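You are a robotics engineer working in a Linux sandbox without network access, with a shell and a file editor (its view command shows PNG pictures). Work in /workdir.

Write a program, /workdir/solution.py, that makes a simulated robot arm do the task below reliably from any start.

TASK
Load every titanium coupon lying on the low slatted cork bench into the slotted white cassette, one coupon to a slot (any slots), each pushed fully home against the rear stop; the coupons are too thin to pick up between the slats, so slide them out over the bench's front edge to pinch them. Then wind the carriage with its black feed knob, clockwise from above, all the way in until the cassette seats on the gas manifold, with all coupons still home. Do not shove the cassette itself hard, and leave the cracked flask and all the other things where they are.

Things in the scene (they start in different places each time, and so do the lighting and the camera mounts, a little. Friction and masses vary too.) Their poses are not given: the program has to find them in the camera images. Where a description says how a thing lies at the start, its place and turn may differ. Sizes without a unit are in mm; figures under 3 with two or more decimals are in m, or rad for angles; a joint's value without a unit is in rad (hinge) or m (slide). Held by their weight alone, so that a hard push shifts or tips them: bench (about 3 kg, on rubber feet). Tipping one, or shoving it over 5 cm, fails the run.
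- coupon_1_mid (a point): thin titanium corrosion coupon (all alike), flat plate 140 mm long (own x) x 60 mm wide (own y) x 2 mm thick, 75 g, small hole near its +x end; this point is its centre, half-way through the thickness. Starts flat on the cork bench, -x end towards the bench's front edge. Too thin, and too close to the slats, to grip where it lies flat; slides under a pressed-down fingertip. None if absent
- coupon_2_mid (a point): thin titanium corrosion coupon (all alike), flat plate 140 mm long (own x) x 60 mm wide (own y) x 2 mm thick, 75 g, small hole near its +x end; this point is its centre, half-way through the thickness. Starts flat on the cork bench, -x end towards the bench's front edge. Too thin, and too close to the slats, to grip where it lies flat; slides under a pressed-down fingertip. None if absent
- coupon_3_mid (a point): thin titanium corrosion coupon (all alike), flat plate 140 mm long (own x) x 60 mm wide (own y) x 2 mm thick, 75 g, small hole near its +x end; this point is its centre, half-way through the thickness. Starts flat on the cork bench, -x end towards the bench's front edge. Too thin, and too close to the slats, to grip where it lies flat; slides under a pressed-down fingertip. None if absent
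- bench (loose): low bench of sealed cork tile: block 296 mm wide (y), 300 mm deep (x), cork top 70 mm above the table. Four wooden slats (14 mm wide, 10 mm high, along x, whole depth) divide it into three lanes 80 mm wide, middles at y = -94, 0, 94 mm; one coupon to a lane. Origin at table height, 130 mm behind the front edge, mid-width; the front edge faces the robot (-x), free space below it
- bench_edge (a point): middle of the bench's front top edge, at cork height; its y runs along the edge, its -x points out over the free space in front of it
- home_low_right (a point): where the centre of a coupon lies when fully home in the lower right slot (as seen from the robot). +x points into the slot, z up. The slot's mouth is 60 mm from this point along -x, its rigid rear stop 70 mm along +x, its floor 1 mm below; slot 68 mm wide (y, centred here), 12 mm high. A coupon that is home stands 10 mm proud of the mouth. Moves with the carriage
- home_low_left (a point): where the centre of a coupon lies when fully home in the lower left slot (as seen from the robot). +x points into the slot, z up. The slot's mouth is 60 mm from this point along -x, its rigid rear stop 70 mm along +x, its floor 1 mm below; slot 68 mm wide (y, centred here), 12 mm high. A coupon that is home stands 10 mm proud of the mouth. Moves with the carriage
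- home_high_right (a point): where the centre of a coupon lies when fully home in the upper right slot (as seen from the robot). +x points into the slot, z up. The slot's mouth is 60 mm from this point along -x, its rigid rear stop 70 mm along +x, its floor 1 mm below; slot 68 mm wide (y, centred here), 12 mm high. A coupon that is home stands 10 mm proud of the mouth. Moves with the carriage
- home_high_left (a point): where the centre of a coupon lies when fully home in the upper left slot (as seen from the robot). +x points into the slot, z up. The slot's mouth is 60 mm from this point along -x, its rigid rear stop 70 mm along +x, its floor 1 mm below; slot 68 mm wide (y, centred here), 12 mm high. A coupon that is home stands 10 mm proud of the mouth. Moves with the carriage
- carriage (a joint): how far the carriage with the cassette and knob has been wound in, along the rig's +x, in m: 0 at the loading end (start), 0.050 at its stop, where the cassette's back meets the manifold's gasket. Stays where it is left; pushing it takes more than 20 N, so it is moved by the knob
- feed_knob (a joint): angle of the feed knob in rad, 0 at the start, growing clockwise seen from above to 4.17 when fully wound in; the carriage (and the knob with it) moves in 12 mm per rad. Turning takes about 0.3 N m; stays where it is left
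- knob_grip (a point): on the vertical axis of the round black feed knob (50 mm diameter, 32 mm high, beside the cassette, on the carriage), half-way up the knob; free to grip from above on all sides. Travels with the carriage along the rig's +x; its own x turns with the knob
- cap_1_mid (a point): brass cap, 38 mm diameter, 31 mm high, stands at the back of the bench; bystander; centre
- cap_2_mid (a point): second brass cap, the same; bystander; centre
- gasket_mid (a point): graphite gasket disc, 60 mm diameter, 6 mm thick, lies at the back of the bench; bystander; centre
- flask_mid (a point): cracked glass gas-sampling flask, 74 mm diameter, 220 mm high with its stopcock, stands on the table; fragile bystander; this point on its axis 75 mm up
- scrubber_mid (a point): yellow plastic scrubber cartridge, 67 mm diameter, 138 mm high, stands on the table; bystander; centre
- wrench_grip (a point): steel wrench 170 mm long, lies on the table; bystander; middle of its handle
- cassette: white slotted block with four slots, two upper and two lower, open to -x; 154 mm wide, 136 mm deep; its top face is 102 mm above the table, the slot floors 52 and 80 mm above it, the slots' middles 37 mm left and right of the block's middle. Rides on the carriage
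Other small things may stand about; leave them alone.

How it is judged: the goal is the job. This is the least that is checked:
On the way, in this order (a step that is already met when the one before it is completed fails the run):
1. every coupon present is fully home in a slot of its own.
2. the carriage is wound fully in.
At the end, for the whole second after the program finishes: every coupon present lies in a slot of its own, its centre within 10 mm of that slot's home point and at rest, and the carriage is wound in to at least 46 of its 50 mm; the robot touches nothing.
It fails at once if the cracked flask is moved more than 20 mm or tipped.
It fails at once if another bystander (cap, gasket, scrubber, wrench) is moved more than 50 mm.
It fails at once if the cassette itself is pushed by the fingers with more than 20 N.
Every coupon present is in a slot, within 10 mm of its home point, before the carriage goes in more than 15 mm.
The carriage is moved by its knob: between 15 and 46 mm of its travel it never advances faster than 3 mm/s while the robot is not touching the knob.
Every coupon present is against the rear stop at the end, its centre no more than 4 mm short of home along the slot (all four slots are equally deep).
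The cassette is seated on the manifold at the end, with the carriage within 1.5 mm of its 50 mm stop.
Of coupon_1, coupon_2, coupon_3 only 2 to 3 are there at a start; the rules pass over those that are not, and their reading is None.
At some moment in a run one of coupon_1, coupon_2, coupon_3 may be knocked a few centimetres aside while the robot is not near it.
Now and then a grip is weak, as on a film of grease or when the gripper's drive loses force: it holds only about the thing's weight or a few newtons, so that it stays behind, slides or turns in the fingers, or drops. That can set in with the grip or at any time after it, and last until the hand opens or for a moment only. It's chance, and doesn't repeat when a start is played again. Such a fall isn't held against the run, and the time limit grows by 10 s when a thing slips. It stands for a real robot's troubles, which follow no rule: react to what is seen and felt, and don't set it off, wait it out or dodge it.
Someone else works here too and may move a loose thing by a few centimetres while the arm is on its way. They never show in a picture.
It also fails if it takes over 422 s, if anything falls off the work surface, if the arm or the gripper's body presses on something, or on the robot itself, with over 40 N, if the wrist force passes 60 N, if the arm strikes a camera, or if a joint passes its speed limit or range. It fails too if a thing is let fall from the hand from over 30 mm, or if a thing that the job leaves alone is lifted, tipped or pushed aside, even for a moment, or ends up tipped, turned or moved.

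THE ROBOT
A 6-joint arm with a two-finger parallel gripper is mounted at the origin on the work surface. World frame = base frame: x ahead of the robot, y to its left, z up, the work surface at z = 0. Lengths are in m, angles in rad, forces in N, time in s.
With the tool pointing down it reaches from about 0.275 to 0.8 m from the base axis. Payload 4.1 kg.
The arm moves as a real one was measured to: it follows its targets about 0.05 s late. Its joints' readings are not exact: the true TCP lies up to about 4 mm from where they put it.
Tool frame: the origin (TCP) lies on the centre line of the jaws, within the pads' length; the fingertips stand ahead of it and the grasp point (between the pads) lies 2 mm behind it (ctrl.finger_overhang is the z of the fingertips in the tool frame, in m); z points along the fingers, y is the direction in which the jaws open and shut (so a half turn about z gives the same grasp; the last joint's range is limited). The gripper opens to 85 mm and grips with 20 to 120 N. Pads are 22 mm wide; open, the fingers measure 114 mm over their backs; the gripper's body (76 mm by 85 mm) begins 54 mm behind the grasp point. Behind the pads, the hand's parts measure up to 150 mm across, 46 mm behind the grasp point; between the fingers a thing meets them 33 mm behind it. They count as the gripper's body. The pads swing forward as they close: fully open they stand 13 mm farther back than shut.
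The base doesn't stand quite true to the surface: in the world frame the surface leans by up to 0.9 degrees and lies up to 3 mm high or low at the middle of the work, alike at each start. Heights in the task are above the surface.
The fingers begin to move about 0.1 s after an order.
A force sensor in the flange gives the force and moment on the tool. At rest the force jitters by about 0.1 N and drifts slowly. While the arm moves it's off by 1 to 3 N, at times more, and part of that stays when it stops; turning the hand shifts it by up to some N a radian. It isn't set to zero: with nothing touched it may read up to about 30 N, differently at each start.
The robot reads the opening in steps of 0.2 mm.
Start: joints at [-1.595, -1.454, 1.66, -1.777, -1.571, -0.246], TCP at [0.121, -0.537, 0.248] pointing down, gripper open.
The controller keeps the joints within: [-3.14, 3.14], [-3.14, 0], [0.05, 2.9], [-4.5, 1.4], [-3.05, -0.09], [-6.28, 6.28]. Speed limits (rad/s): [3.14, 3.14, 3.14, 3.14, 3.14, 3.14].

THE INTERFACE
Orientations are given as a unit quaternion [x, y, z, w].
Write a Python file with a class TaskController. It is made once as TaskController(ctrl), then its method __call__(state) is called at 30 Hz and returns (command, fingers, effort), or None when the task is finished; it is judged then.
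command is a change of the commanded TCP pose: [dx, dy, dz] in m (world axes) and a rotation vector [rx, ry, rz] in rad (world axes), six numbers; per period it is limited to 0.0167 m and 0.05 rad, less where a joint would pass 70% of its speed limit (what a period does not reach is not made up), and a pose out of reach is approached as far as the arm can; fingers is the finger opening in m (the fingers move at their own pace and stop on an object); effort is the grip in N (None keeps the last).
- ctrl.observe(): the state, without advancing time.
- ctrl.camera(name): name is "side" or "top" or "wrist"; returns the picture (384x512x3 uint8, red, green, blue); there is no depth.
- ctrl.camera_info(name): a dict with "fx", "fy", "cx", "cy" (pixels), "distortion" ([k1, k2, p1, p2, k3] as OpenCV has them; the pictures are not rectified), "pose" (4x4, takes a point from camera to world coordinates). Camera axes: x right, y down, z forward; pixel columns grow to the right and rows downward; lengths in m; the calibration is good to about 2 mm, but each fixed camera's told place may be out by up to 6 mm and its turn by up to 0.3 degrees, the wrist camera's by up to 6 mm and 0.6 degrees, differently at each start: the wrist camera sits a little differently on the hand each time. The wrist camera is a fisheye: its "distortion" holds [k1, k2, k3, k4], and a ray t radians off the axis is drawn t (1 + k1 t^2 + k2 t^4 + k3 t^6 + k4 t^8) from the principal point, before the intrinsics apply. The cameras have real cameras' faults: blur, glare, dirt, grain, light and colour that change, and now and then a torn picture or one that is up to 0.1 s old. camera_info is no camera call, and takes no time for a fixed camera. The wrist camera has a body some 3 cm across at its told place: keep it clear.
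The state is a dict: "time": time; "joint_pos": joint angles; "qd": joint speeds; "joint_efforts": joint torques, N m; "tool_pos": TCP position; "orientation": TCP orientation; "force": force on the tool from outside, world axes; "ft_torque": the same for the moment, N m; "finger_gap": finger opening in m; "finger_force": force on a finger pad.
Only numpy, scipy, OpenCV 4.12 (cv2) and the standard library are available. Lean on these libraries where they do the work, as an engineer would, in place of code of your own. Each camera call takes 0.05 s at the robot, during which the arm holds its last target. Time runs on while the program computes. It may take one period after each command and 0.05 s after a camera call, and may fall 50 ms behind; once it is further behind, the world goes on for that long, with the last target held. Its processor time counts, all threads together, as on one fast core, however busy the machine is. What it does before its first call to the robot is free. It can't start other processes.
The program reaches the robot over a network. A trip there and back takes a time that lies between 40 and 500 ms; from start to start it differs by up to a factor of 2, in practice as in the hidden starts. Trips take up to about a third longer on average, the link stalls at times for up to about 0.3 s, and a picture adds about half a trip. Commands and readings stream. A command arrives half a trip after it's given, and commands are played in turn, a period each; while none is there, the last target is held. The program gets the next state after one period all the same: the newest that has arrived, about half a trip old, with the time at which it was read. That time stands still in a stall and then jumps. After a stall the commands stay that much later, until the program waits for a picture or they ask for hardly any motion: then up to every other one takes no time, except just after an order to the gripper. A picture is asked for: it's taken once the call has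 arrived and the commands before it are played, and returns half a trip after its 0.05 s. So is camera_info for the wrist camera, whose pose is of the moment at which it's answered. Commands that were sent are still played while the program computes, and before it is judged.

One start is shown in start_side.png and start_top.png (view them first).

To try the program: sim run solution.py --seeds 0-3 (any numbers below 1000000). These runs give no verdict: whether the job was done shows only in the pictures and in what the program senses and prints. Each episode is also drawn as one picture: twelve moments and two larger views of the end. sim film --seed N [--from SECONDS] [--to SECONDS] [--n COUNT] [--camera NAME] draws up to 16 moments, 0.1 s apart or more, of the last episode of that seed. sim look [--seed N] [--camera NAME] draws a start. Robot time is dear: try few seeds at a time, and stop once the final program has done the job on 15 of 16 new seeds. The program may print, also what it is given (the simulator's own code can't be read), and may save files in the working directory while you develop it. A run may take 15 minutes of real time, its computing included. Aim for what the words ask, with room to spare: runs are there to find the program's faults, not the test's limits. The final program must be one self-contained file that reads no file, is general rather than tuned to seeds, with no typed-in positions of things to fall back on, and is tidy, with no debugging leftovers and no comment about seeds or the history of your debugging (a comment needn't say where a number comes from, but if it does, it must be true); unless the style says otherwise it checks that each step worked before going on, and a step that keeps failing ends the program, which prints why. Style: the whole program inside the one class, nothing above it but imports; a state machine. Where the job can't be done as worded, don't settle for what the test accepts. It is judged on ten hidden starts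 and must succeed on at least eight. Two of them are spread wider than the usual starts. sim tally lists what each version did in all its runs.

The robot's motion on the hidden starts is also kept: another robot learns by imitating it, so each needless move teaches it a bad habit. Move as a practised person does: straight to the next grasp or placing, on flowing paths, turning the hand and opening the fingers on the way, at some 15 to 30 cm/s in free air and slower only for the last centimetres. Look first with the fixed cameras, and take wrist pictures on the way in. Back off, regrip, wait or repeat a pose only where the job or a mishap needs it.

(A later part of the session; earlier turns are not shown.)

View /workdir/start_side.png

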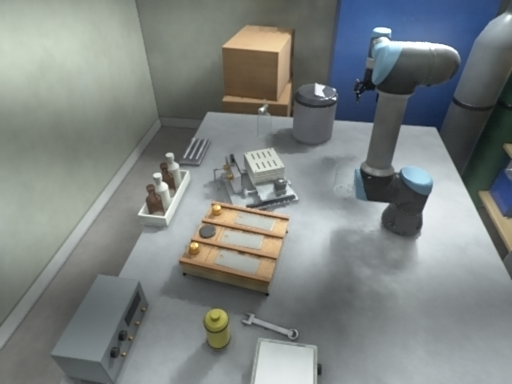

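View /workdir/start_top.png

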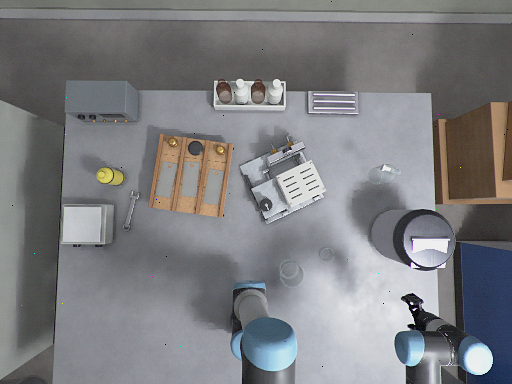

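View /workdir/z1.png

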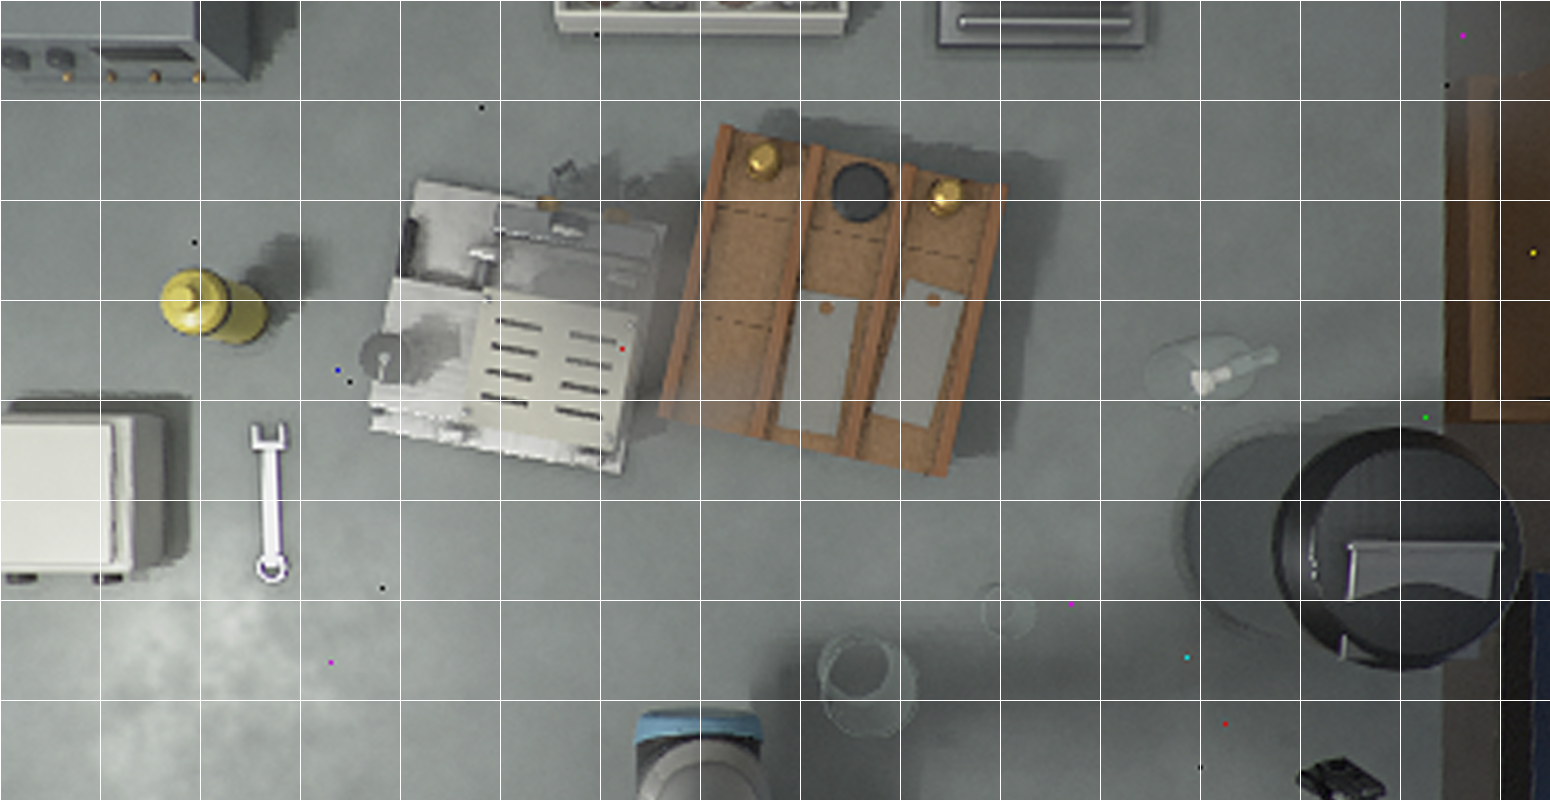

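```bash
cd /workdir; cat > e1b.py <<'E'
class TaskController(Base):
    name='e1'
    def run(s):
        s.snap('top');s.snap('side');s.snap('wrist','start')
        t=np.radians(25);yb=np.radians(-12.6);yc=np.radians(-10)
        yield from s.move([0.27,-0.3,0.3],s.ori(-0.6,0.2))
        yield from s.move([0.40,0.17,0.16],s.ori(yc,t));yield from s.wait(.3);s.snap('wrist','cas1')
        yield from s.move([0.37,0.17,0.10],s.ori(yc,t));yield from s.wait(.3);s.snap('wrist','cas2')
        yield from s.move([0.32,0.17,0.08],s.ori(yc,t));yield from s.wait(.3);s.snap('wrist','cas3')
        yield from s.move([0.40,0.17,0.17],s.ori(yc,t))
        yield from s.move([0.53,0.15,0.17],s.ori(yc,0));yield from s.wait(.3);s.snap('wrist','cas4')
        yield from s.move([0.53,0.28,0.15],s.ori(yc,0));yield from s.wait(.3);s.snap('wrist','knob')
        yield from s.move([0.53,0.28,0.15],s.ori(yc-1.57,0));yield from s.wait(.3);s.snap('wrist','knob2')
        s.f=0.0
        yield from s.move([0.50,-0.11,0.2],s.ori(yb,t));yield from s.wait(.3);s.snap('wrist','b1')
        yield from s.move([0.547,-0.218,0.13],s.ori(yb,t));yield from s.wait(.3);s.snap('wrist','b2')
        yield from s.move([0.547,-0.218,0.105]);yield from s.wait(.5)
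        f0=s.st['force'].copy()
        while s.p[2]>0.075:
            yield s.p-[0,0,0.004/30],s.R
            d=s.st['force']-f0
            if d[2]>0.5:print(s.st['time'],s.p[2],s.st['tool_pos'][2],d)
            if d[2]>7:break
        for i in range(15):
            yield s.p,s.R
            print(s.st['time'],s.p[2],s.st['tool_pos'][2],s.st['force']-f0)
        s.snap('wrist','press')
        p0=s.p.copy();ex=np.array([np.cos(yb),np.sin(yb),0])
        for i,q in enumerate(s.move(p0-0.08*ex,v=0.05)):
            yield q
            if i%4==0:print(s.st['time'],s.p,s.st['tool_pos'],s.st['force']-f0)
        yield from s.wait(.3);s.snap('wrist','dragged')
        s.f=0.085
        yield from s.move(s.p+[0,0,0.04]-0.04*ex);yield from s.wait(.5);s.snap('wrist','pre');s.snap('top');s.snap('side')
E
cat hb.py e1b.py > e1.py; sim run e1.py --seeds 0
cat > show.py <<'E'
import sys,pickle,cv2,numpy as np
log,pics=pickle.load(open(f'd/{sys.argv[1]}.pkl','rb'))
sel=[int(a) for a in sys.argv[2:]] or range(len(pics))
sc=1.5 if len(sel)<=6 else 1; w=2 if len(sel)<=6 else 4
ims=[]
for i in sel:
    p=pics[i];a=cv2.resize(p['im'][...,::-1],None,fx=sc,fy=sc,interpolation=cv2.INTER_CUBIC).copy();cv2.putText(a,f"{i} {p['tag']}",(5,20),0,.6,(0,0,255),2);ims.append(a)
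while len(ims)%w:ims.append(ims[0]*0)
cv2.imwrite('z1.png',np.vstack([np.hstack(ims[i:i+w]) for i in range(0,len(ims),w)]))
E
python3 show.py e1
```

View /workdir/z1.png

```text
seed 0: ran (35.27 s)
  peaks (forces smoothed over 0.04 s; joint_speed as a share of its limit): {'wrist_N': 29.16, 'joint_speed': 0.48}
  printed:
    25.7 0.09166666666666674 0.09357869002173734 [-0.4451 -0.6235  0.8932]
    25.725 0.09153333333333341 0.09347746003243484 [-0.585  -0.4259  1.0534]
    25.7583 0.09140000000000008 0.09333643517453406 [-0.2566 -0.116   1.021 ]
    25.7833 0.09126666666666675 0.09324513424190481 [-0.1737  0.0079  1.0233]
    25.7833 0.09113333333333341 0.09324513424190481 [-0.1737  0.0079  1.0233]
    25.7833 0.09100000000000008 0.09324513424190481 [-0.1737  0.0079  1.0233]
    25.7833 0.09086666666666675 0.09324513424190481 [-0.1737  0.0079  1.0233]
    25.7833 0.09073333333333342 0.09324513424190481 [-0.1737  0.0079  1.0233]
    25.9417 0.09060000000000008 0.09260838213700871 [-0.1958 -0.5277  0.6208]
    25.975 0.09046666666666675 0.09247587158480337 [-0.6855 -0.4492  1.1601]
    26.0083 0.09033333333333342 0.09233939795540923 [-0.3611 -0.5087  1.1225]
    26.0417 0.09020000000000009 0.09220520220193477 [-0.3086 -0.4383  1.441 ]
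    26.0917 0.09006666666666675 0.09200489332572435 [-0.2253 -0.6393  0.9949]
    26.125 0.08993333333333342 0.09187744427215294 [ 0.0416 -0.471   0.9673]
    26.25 0.08953333333333342 0.09137716004344532 [-0.2008 -0.5704  0.6659]
    26.8333 0.08713333333333344 0.08912201460675939 [-1.4198 -0.6126  2.3217]
    26.8667 0.0870000000000001 0.08903545132531566 [-2.5737 -0.386   3.2228]
    26.9 0.08686666666666677 0.08898214174374497 [-2.9149 -0.3709  4.5138]
    26.9167 0.08673333333333344 0.08895543293157153 [-2.8281  0.05    4.8191]
    26.9167 0.08660000000000011 0.08895543293157153 [-2.8281  0.05    4.8191]
    26.9167 0.08646666666666677 0.08895543293157153 [-2.8281  0.05    4.8191]
    26.9167 0.08633333333333344 0.08895543293157153 [-2.8281  0.05    4.8191]
    26.9167 0.08620000000000011 0.08895543293157153 [-2.8281  0.05    4.8191]
    26.9167 0.08606666666666678 0.08895543293157153 [-2.8281  0.05    4.8191]
    27.15 0.08593333333333344 0.08862348592334408 [-5.2552  1.6714 12.2067]
    27.1833 0.08593333333333344 0.08858436760731085 [-5.7444  2.0854 13.3405]
    27.2083 0.08593333333333344 0.08855127961043163 [-6.5491  2.3767 14.0304]
    27.2417 0.08593333333333344 0.08850861079070627 [-6.5325  2.981  15.2753]
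    27.2667 0.08593333333333344 0.08847184790047166 [-6.7185  2.9705 16.0773]
    27.3 0.08593333333333344 0.0884310640170208 [-6.8815  2.9249 16.6675]
    27.325 0.08593333333333344 0.08840418295473876 [-7.0146  3.4736 17.9167]
    27.3583 0.08593333333333344 0.08835897607154893 [-7.9922  3.3375 18.7264]
    27.3917 0.08593333333333344 0.08831940398560717 [-8.3183  3.7811 19.694 ]
    27.4417 0.08593333333333344 0.088256956516141 [-9.0789  4.1597 21.9816]
    27.4667 0.08593333333333344 0.0882323983664945 [-9.3994  4.2598 22.9633]
    27.4833 0.08593333333333344 0.08821382298025379 [-9.6867  4.4246 23.5976]
    27.5167 0.08593333333333344 0.08817313868801246 [-9.7591  4.9255 24.7199]
    27.5833 0.08593333333333344 0.08809839765490067 [-10.8084   5.1298  27.0225]
    27.6083 0.08593333333333344 0.08808940047333567 [-11.1866   5.1588  27.1253]
    27.6417 0.08593333333333344 0.08808789426137213 [-11.0905   5.1576  26.5879]
    28.3 [ 0.547  -0.218   0.0859] [ 0.5479 -0.2185  0.0881] [-10.8339   5.2806  26.3369]
    28.4167 [ 0.5459 -0.2178  0.0859] [ 0.5479 -0.2185  0.0881] [-11.1398   5.3666  26.6128]
    28.4167 [ 0.5436 -0.2173  0.0859] [ 0.5479 -0.2185  0.0881] [-11.1398   5.3666  26.6128]
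    28.7083 [ 0.5403 -0.2165  0.0859] [ 0.5478 -0.2185  0.0881] [-7.8665  4.199  24.1926]
    28.8333 [ 0.536  -0.2155  0.0859] [ 0.5478 -0.2185  0.0882] [-4.5513  3.2791 22.2476]
    28.975 [ 0.5309 -0.2144  0.0859] [ 0.5465 -0.2182  0.0883] [ 7.2275 -0.9664 15.6095]
    29.0917 [ 0.5253 -0.2131  0.0859] [ 0.5442 -0.2177  0.0883] [ 7.2472 -2.2313 15.3703]
    29.225 [ 0.5192 -0.2118  0.0859] [ 0.5405 -0.217   0.0883] [ 6.4395 -2.718  14.9434]
    29.3833 [ 0.5128 -0.2104  0.0859] [ 0.535  -0.2158  0.0883] [ 6.9805 -2.2752 15.176 ]
    29.4583 [ 0.5063 -0.2089  0.0859] [ 0.5321 -0.2151  0.0883] [ 6.9348 -1.644  15.3651]
    29.6417 [ 0.4999 -0.2075  0.0859] [ 0.5242 -0.2134  0.0883] [ 7.6111 -1.8123 14.6018]
    29.7833 [ 0.4936 -0.2061  0.0859] [ 0.5176 -0.2119  0.0883] [ 6.577  -0.4868 16.8474]
    29.9167 [ 0.4877 -0.2048  0.0859] [ 0.5111 -0.2105  0.0883] [ 7.4884 -1.3225 15.9697]
    29.9917 [ 0.4824 -0.2036  0.0859] [ 0.5075 -0.2097  0.0883] [ 7.769  -1.1275 16.0592]
    30.15 [ 0.4777 -0.2025  0.0859] [ 0.4999 -0.208   0.0883] [ 7.2816 -1.923  17.3748]
    30.15 [ 0.4738 -0.2016  0.0859] [ 0.4999 -0.208   0.0883] [ 7.2816 -1.923  17.3748]
    30.45 [ 0.471  -0.201   0.0859] [ 0.4866 -0.205   0.0883] [ 7.9428 -2.175  16.9596]
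    30.5833 [ 0.4693 -0.2006  0.0859] [ 0.4815 -0.2039  0.0883] [ 8.0372 -2.7577 17.4078]
seed 0 drawn, picture: /workdir/pics/film_2_0.png
1 run
```

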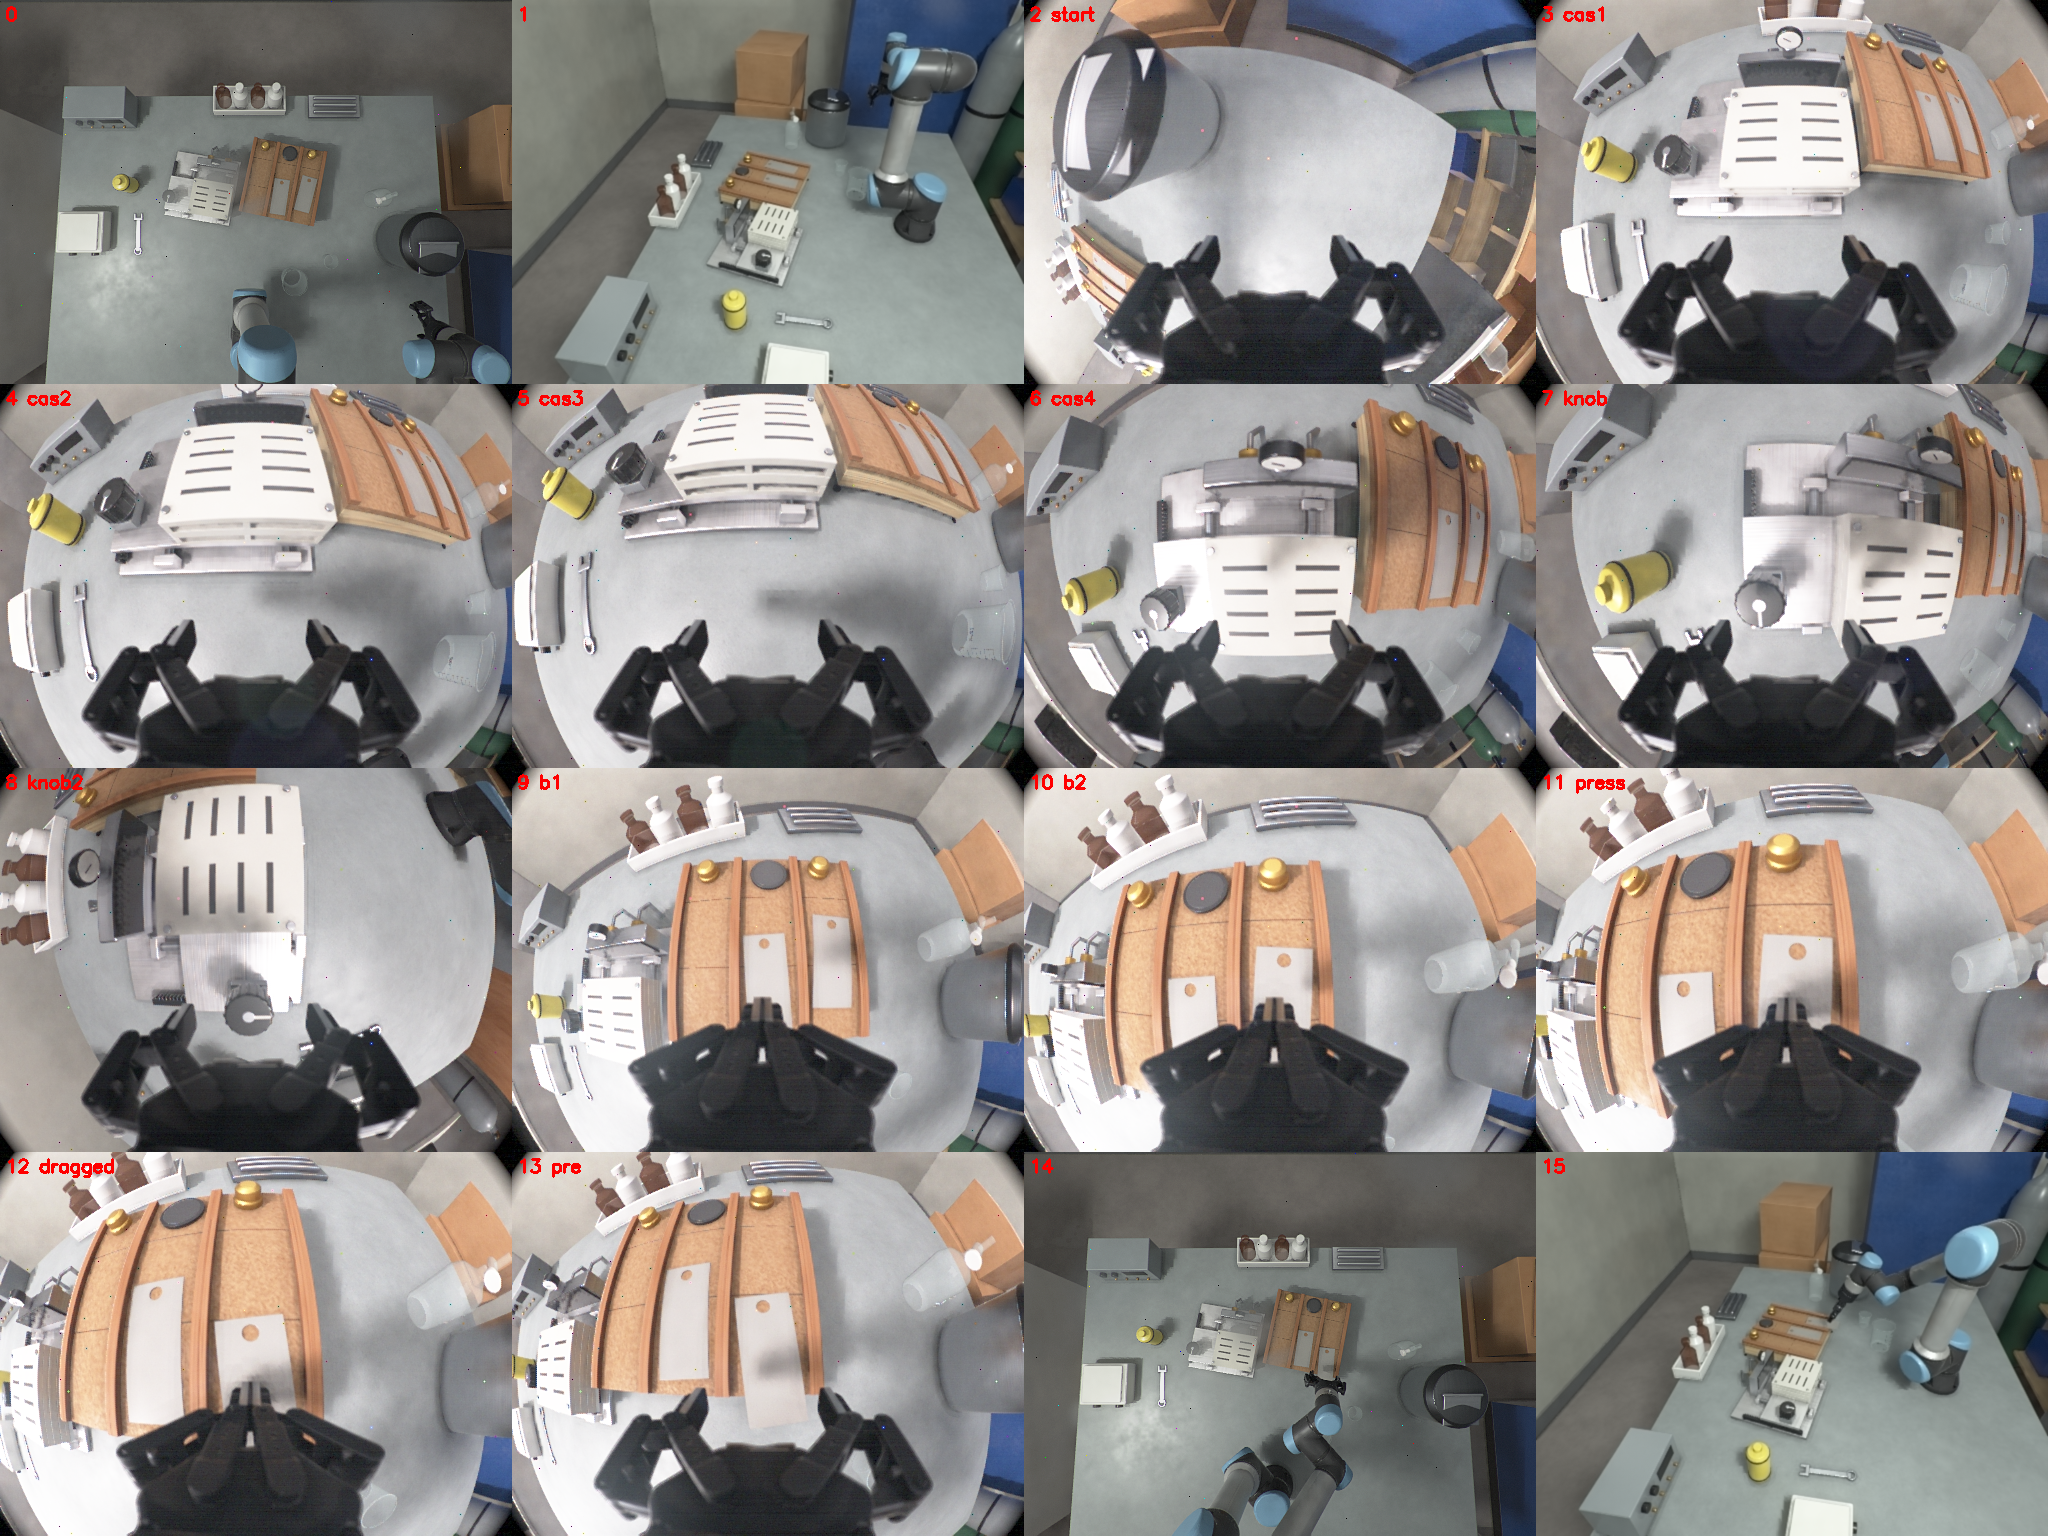

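```bash
cd /workdir; python3 -c "
import pickle,numpy as np,cv2
from scipy.spatial.transform import Rotation as Rot
np.set_printoptions(precision=4,suppress=True,linewidth=170)
log,pics=pickle.load(open('d/e1.pkl','rb'))
for p in pics:
    st=p['st'];R=Rot.from_quat(st['orientation'])
    print(p['tag'],st['time'],(st['tool_pos']-p['cp'])*1e3,np.degrees((R*Rot.from_quat(p['cq']).inv()).as_rotvec()),st['force'],st['ft_torque'],st['finger_gap'])
    if p['cam']=='wrist':
        T=p['info']['pose'];print('    ',R.inv().apply(T[:3,3]-st['tool_pos']),(R.inv()*Rot.from_matrix(T[:3,:3])).as_rotvec())
t=np.array([l['time'] for l in log]);d=np.diff(t);print(len(t),t[-1],[(round(t[i],2),round(d[i],2)) for i in np.where(d>.12)[0]])
for l in log[:75:2]:print(l['time'],l['cp'],l['tool_pos'],l['force'])
ims=[cv2.resize(pics[i]['im'][y:y+210,x:x+300,::-1],None,fx=3,fy=3,interpolation=cv2.INTER_CUBIC) for i,x,y in [(4,70,0),(5,70,0),(6,90,70),(7,170,70)]]
cv2.imwrite('z1.png',np.vstack([np.hstack(ims[:2]),np.hstack(ims[2:])]))
"
```

View /workdir/z1.png

```text
 0.2583 [-0.     -0.001  -0.0064] [ 0.0007 -0.     -0.0007] [  8.5578  16.387  -27.0819] [ 0.5644 -0.0345  0.1613] 0.085344
 0.6083 [-0.0001 -0.0031  0.0012] [-0.0007  0.     -0.0007] [  8.8096  16.2709 -26.8514] [ 0.5574 -0.0281  0.1524] 0.085344
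start 1.2417 [-0.0001 -0.0031  0.0012] [-0.0007  0.     -0.0007] [  8.5851  16.2436 -27.1493] [ 0.5665 -0.0482  0.1633] 0.085344
     [ 0.071   0.0068 -0.1273] [-0.221  -0.2215  1.5593]
cas1 6.9417 [ 0.0017 -0.0057  0.0059] [ 0.0004 -0.0008 -0.001 ] [  4.113   14.4253 -29.1192] [0.3666 1.0931 0.2405] 0.084896
     [ 0.071   0.0068 -0.1273] [-0.221  -0.2215  1.5593]
cas2 8.3083 [ 0.0007 -0.0039  0.0009] [-0.0002 -0.0004 -0.0003] [  4.5982  14.6198 -29.0972] [0.3667 1.0889 0.2482] 0.084896
     [ 0.071   0.0068 -0.1273] [-0.221  -0.2215  1.5593]
cas3 9.55 [-0.0025 -0.005   0.0015] [-0.0001 -0.0005 -0.0011] [  3.8016  13.669  -28.9074] [0.343  1.0942 0.2215] 0.084896
     [ 0.071   0.0068 -0.1273] [-0.221  -0.2215  1.5593]
cas4 11.9917 [ 0.0024 -0.0068  0.0005] [-0.0009 -0.0002 -0.0004] [  3.2342  14.7631 -27.4481] [0.2644 0.0152 0.0372] 0.084896
     [ 0.071   0.0068 -0.1273] [-0.221  -0.2215  1.5593]
knob 13.6667 [ 0.0002 -0.0017  0.0061] [-0.0006 -0.0011 -0.0004] [  3.417   14.1989 -27.2592] [0.246  0.0199 0.0355] 0.084896
     [ 0.071   0.0068 -0.1273] [-0.221  -0.2215  1.5593]
knob2 16.5833 [-0.0011 -0.002   0.0022] [-0.001   0.0002 -0.0002] [  9.6117  16.2201 -27.2748] [ 0.6646 -0.0853  0.1781] 0.084896
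     [ 0.071   0.0068 -0.1273] [-0.221  -0.2215  1.5593]
b1 19.825 [ 0.0029 -0.006   0.007 ] [ 0.0001 -0.0011 -0.0003] [  4.0626  15.0123 -29.4441] [0.4429 1.0962 0.253 ] 0.0
     [ 0.071   0.0068 -0.1273] [-0.221  -0.2215  1.5593]
b2 21.5167 [ 0.0038 -0.0069  0.0119] [-0.0009 -0.0015 -0.0005] [  3.6783  14.6307 -29.0326] [0.4298 1.1152 0.2524] 0.0
     [ 0.071   0.0068 -0.1273] [-0.221  -0.2216  1.5593]
press 28.2667 [ 0.9397 -0.5228  2.1747] [-0.1758 -0.2609  0.017 ] [-6.367  19.9543 -3.1176] [1.1166 0.9354 0.5599] -0.0
     [ 0.071   0.0068 -0.1273] [-0.221  -0.2215  1.5593]
dragged 31.6333 [ 1.6194 -0.966   2.4341] [-0.2473 -0.3706  0.0423] [ 12.6778  12.117  -10.5656] [-0.4941 -2.8773  0.2597] -0.0
     [ 0.071   0.0068 -0.1273] [-0.221  -0.2215  1.5593]
pre 33.1 [-0.0024 -0.0006  0.0028] [ 0.0005 -0.0008 -0.0008] [  4.2649  13.8898 -29.1501] [0.4088 1.0887 0.2445] 0.084896
     [ 0.071   0.0068 -0.1273] [-0.221  -0.2215  1.5593]
 33.5 [-0.0021 -0.001   0.0079] [-0.0003 -0.0012 -0.0002] [  4.5531  13.8025 -29.1696] [0.3973 1.0876 0.235 ] 0.084896
 33.875 [-0.0029 -0.0046  0.0043] [-0.0005 -0.0008 -0.001 ] [  4.3217  13.7784 -29.6593] [0.391  1.0918 0.2483] 0.084896
755 32.5083 [(np.float64(0.0), np.float64(1.29)), (np.float64(6.37), np.float64(0.62)), (np.float64(7.67), np.float64(0.67)), (np.float64(8.93), np.float64(0.66)), (np.float64(11.38), np.float64(0.64)), (np.float64(13.1), np.float64(0.6)), (np.float64(15.92), np.float64(0.69)), (np.float64(19.24), np.float64(0.62)), (np.float64(20.97), np.float64(0.58)), (np.float64(22.15), np.float64(0.23)), (np.float64(24.06), np.float64(0.26)), (np.float64(25.78), np.float64(0.16)), (np.float64(26.92), np.float64(0.23)), (np.float64(27.64), np.float64(0.66)), (np.float64(28.42), np.float64(0.25)), (np.float64(30.15), np.float64(0.19)), (np.float64(30.98), np.float64(0.69)), (np.float64(31.82), np.float64(0.2))]
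0.0 [ 0.121  -0.5365  0.2483] [ 0.121  -0.5365  0.2483] [  8.6246  16.2034 -27.1169]
1.325 [ 0.1216 -0.5355  0.2485] [ 0.121  -0.5365  0.2483] [  8.6948  16.0604 -27.2178]
1.375 [ 0.1235 -0.5325  0.2492] [ 0.121  -0.5365  0.2483] [  8.9013  16.0492 -27.1006]
1.475 [ 0.1265 -0.5278  0.2502] [ 0.121  -0.5365  0.2483] [  8.5483  16.0773 -27.3238]
1.5083 [ 0.1305 -0.5214  0.2516] [ 0.1211 -0.5364  0.2483] [  8.9617  16.1955 -27.3091]
1.575 [ 0.1354 -0.5136  0.2533] [ 0.1217 -0.5354  0.2485] [  7.74    15.9567 -27.3421]
1.6583 [ 0.1411 -0.5045  0.2553] [ 0.1238 -0.5319  0.2492] [  8.4851  15.9615 -27.7388]
1.7417 [ 0.1476 -0.4943  0.2575] [ 0.1266 -0.5278  0.2503] [  8.438   15.1133 -27.3069]
1.8083 [ 0.1546 -0.4831  0.26  ] [ 0.1293 -0.5233  0.2511] [  7.5551  15.438  -28.1913]
1.8417 [ 0.1622 -0.4711  0.2626] [ 0.1315 -0.5198  0.2518] [  7.4161  15.6197 -27.9375]
1.925 [ 0.1702 -0.4585  0.2654] [ 0.1381 -0.5094  0.2541] [  9.166   16.3365 -27.9885]
2.0 [ 0.1784 -0.4453  0.2682] [ 0.145  -0.4984  0.2565] [  7.1955  15.8293 -27.777 ]
2.0583 [ 0.1869 -0.4319  0.2712] [ 0.1509 -0.489   0.2586] [  7.3296  15.7975 -27.8111]
2.1417 [ 0.1955 -0.4183  0.2742] [ 0.1602 -0.4744  0.2618] [  6.5216  17.0548 -27.7115]
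2.1833 [ 0.2041 -0.4046  0.2771] [ 0.165  -0.4666  0.2636] [  6.0145  16.2715 -27.8377]
2.2417 [ 0.2126 -0.3912  0.2801] [ 0.1721 -0.4554  0.266 ] [  7.3852  15.3781 -27.2665]
2.3167 [ 0.2208 -0.378   0.2829] [ 0.1815 -0.4405  0.2693] [  6.2768  17.1499 -26.3065]
2.375 [ 0.2288 -0.3654  0.2857] [ 0.189  -0.4287  0.2719] [  5.1222  15.8714 -27.7597]
2.4583 [ 0.2364 -0.3534  0.2883] [ 0.1997 -0.4116  0.2756] [  6.2745  16.2205 -28.6449]
2.525 [ 0.2434 -0.3422  0.2908] [ 0.2082 -0.3981  0.2786] [  4.9508  15.7035 -27.534 ]
2.5917 [ 0.2499 -0.332   0.293 ] [ 0.2166 -0.3848  0.2815] [  4.9682  16.0162 -28.1428]
2.625 [ 0.2556 -0.3229  0.295 ] [ 0.2207 -0.3782  0.2829] [  6.0551  15.333  -28.3769]
2.7333 [ 0.2605 -0.3151  0.2967] [ 0.2335 -0.358   0.2874] [  6.5584  16.5484 -29.6909]
2.7667 [ 0.2645 -0.3087  0.2981] [ 0.2372 -0.3521  0.2887] [  6.6611  17.8504 -29.4333]
2.8583 [ 0.2675 -0.304   0.2991] [ 0.2466 -0.3371  0.292 ] [  5.1381  15.6554 -27.727 ]
2.8917 [ 0.2694 -0.301   0.2998] [ 0.2498 -0.3321  0.293 ] [  5.4772  14.8258 -27.5224]
3.0 [ 0.27 -0.3   0.3 ] [ 0.2587 -0.318   0.2961] [  4.9159  14.2453 -28.0931]
3.075 [ 0.2702 -0.2993  0.2998] [ 0.2635 -0.3103  0.2979] [  5.6178  16.7194 -27.7862]
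3.1083 [ 0.2707 -0.2974  0.2992] [ 0.2653 -0.3075  0.2985] [  6.175   16.9259 -28.5729]
3.2083 [ 0.2716 -0.2943  0.2983] [ 0.269  -0.3017  0.2997] [  4.9561  15.5154 -28.4869]
3.2667 [ 0.2728 -0.29    0.297 ] [ 0.2699 -0.3002  0.3001] [  5.3473  15.8947 -27.4908]
3.3167 [ 0.2743 -0.2845  0.2954] [ 0.2701 -0.2998  0.3001] [  4.7835  14.8974 -28.0159]
3.3917 [ 0.2761 -0.2781  0.2935] [ 0.2704 -0.2985  0.2996] [  4.4008  14.8601 -27.7173]
3.4667 [ 0.2781 -0.2707  0.2913] [ 0.2712 -0.2956  0.2986] [  3.964   15.8352 -27.7253]
3.5417 [ 0.2804 -0.2623  0.2888] [ 0.2724 -0.2912  0.2974] [  5.01    14.9796 -29.1346]
3.5917 [ 0.283  -0.2531  0.286 ] [ 0.2735 -0.2875  0.2962] [  4.8067  15.7147 -28.5023]
3.65 [ 0.2858 -0.243   0.283 ] [ 0.2749 -0.2824  0.2947] [  4.2733  15.2669 -28.7189]
3.7333 [ 0.2887 -0.2322  0.2798] [ 0.2773 -0.2737  0.2921] [  4.9479  15.3098 -28.6378]
```

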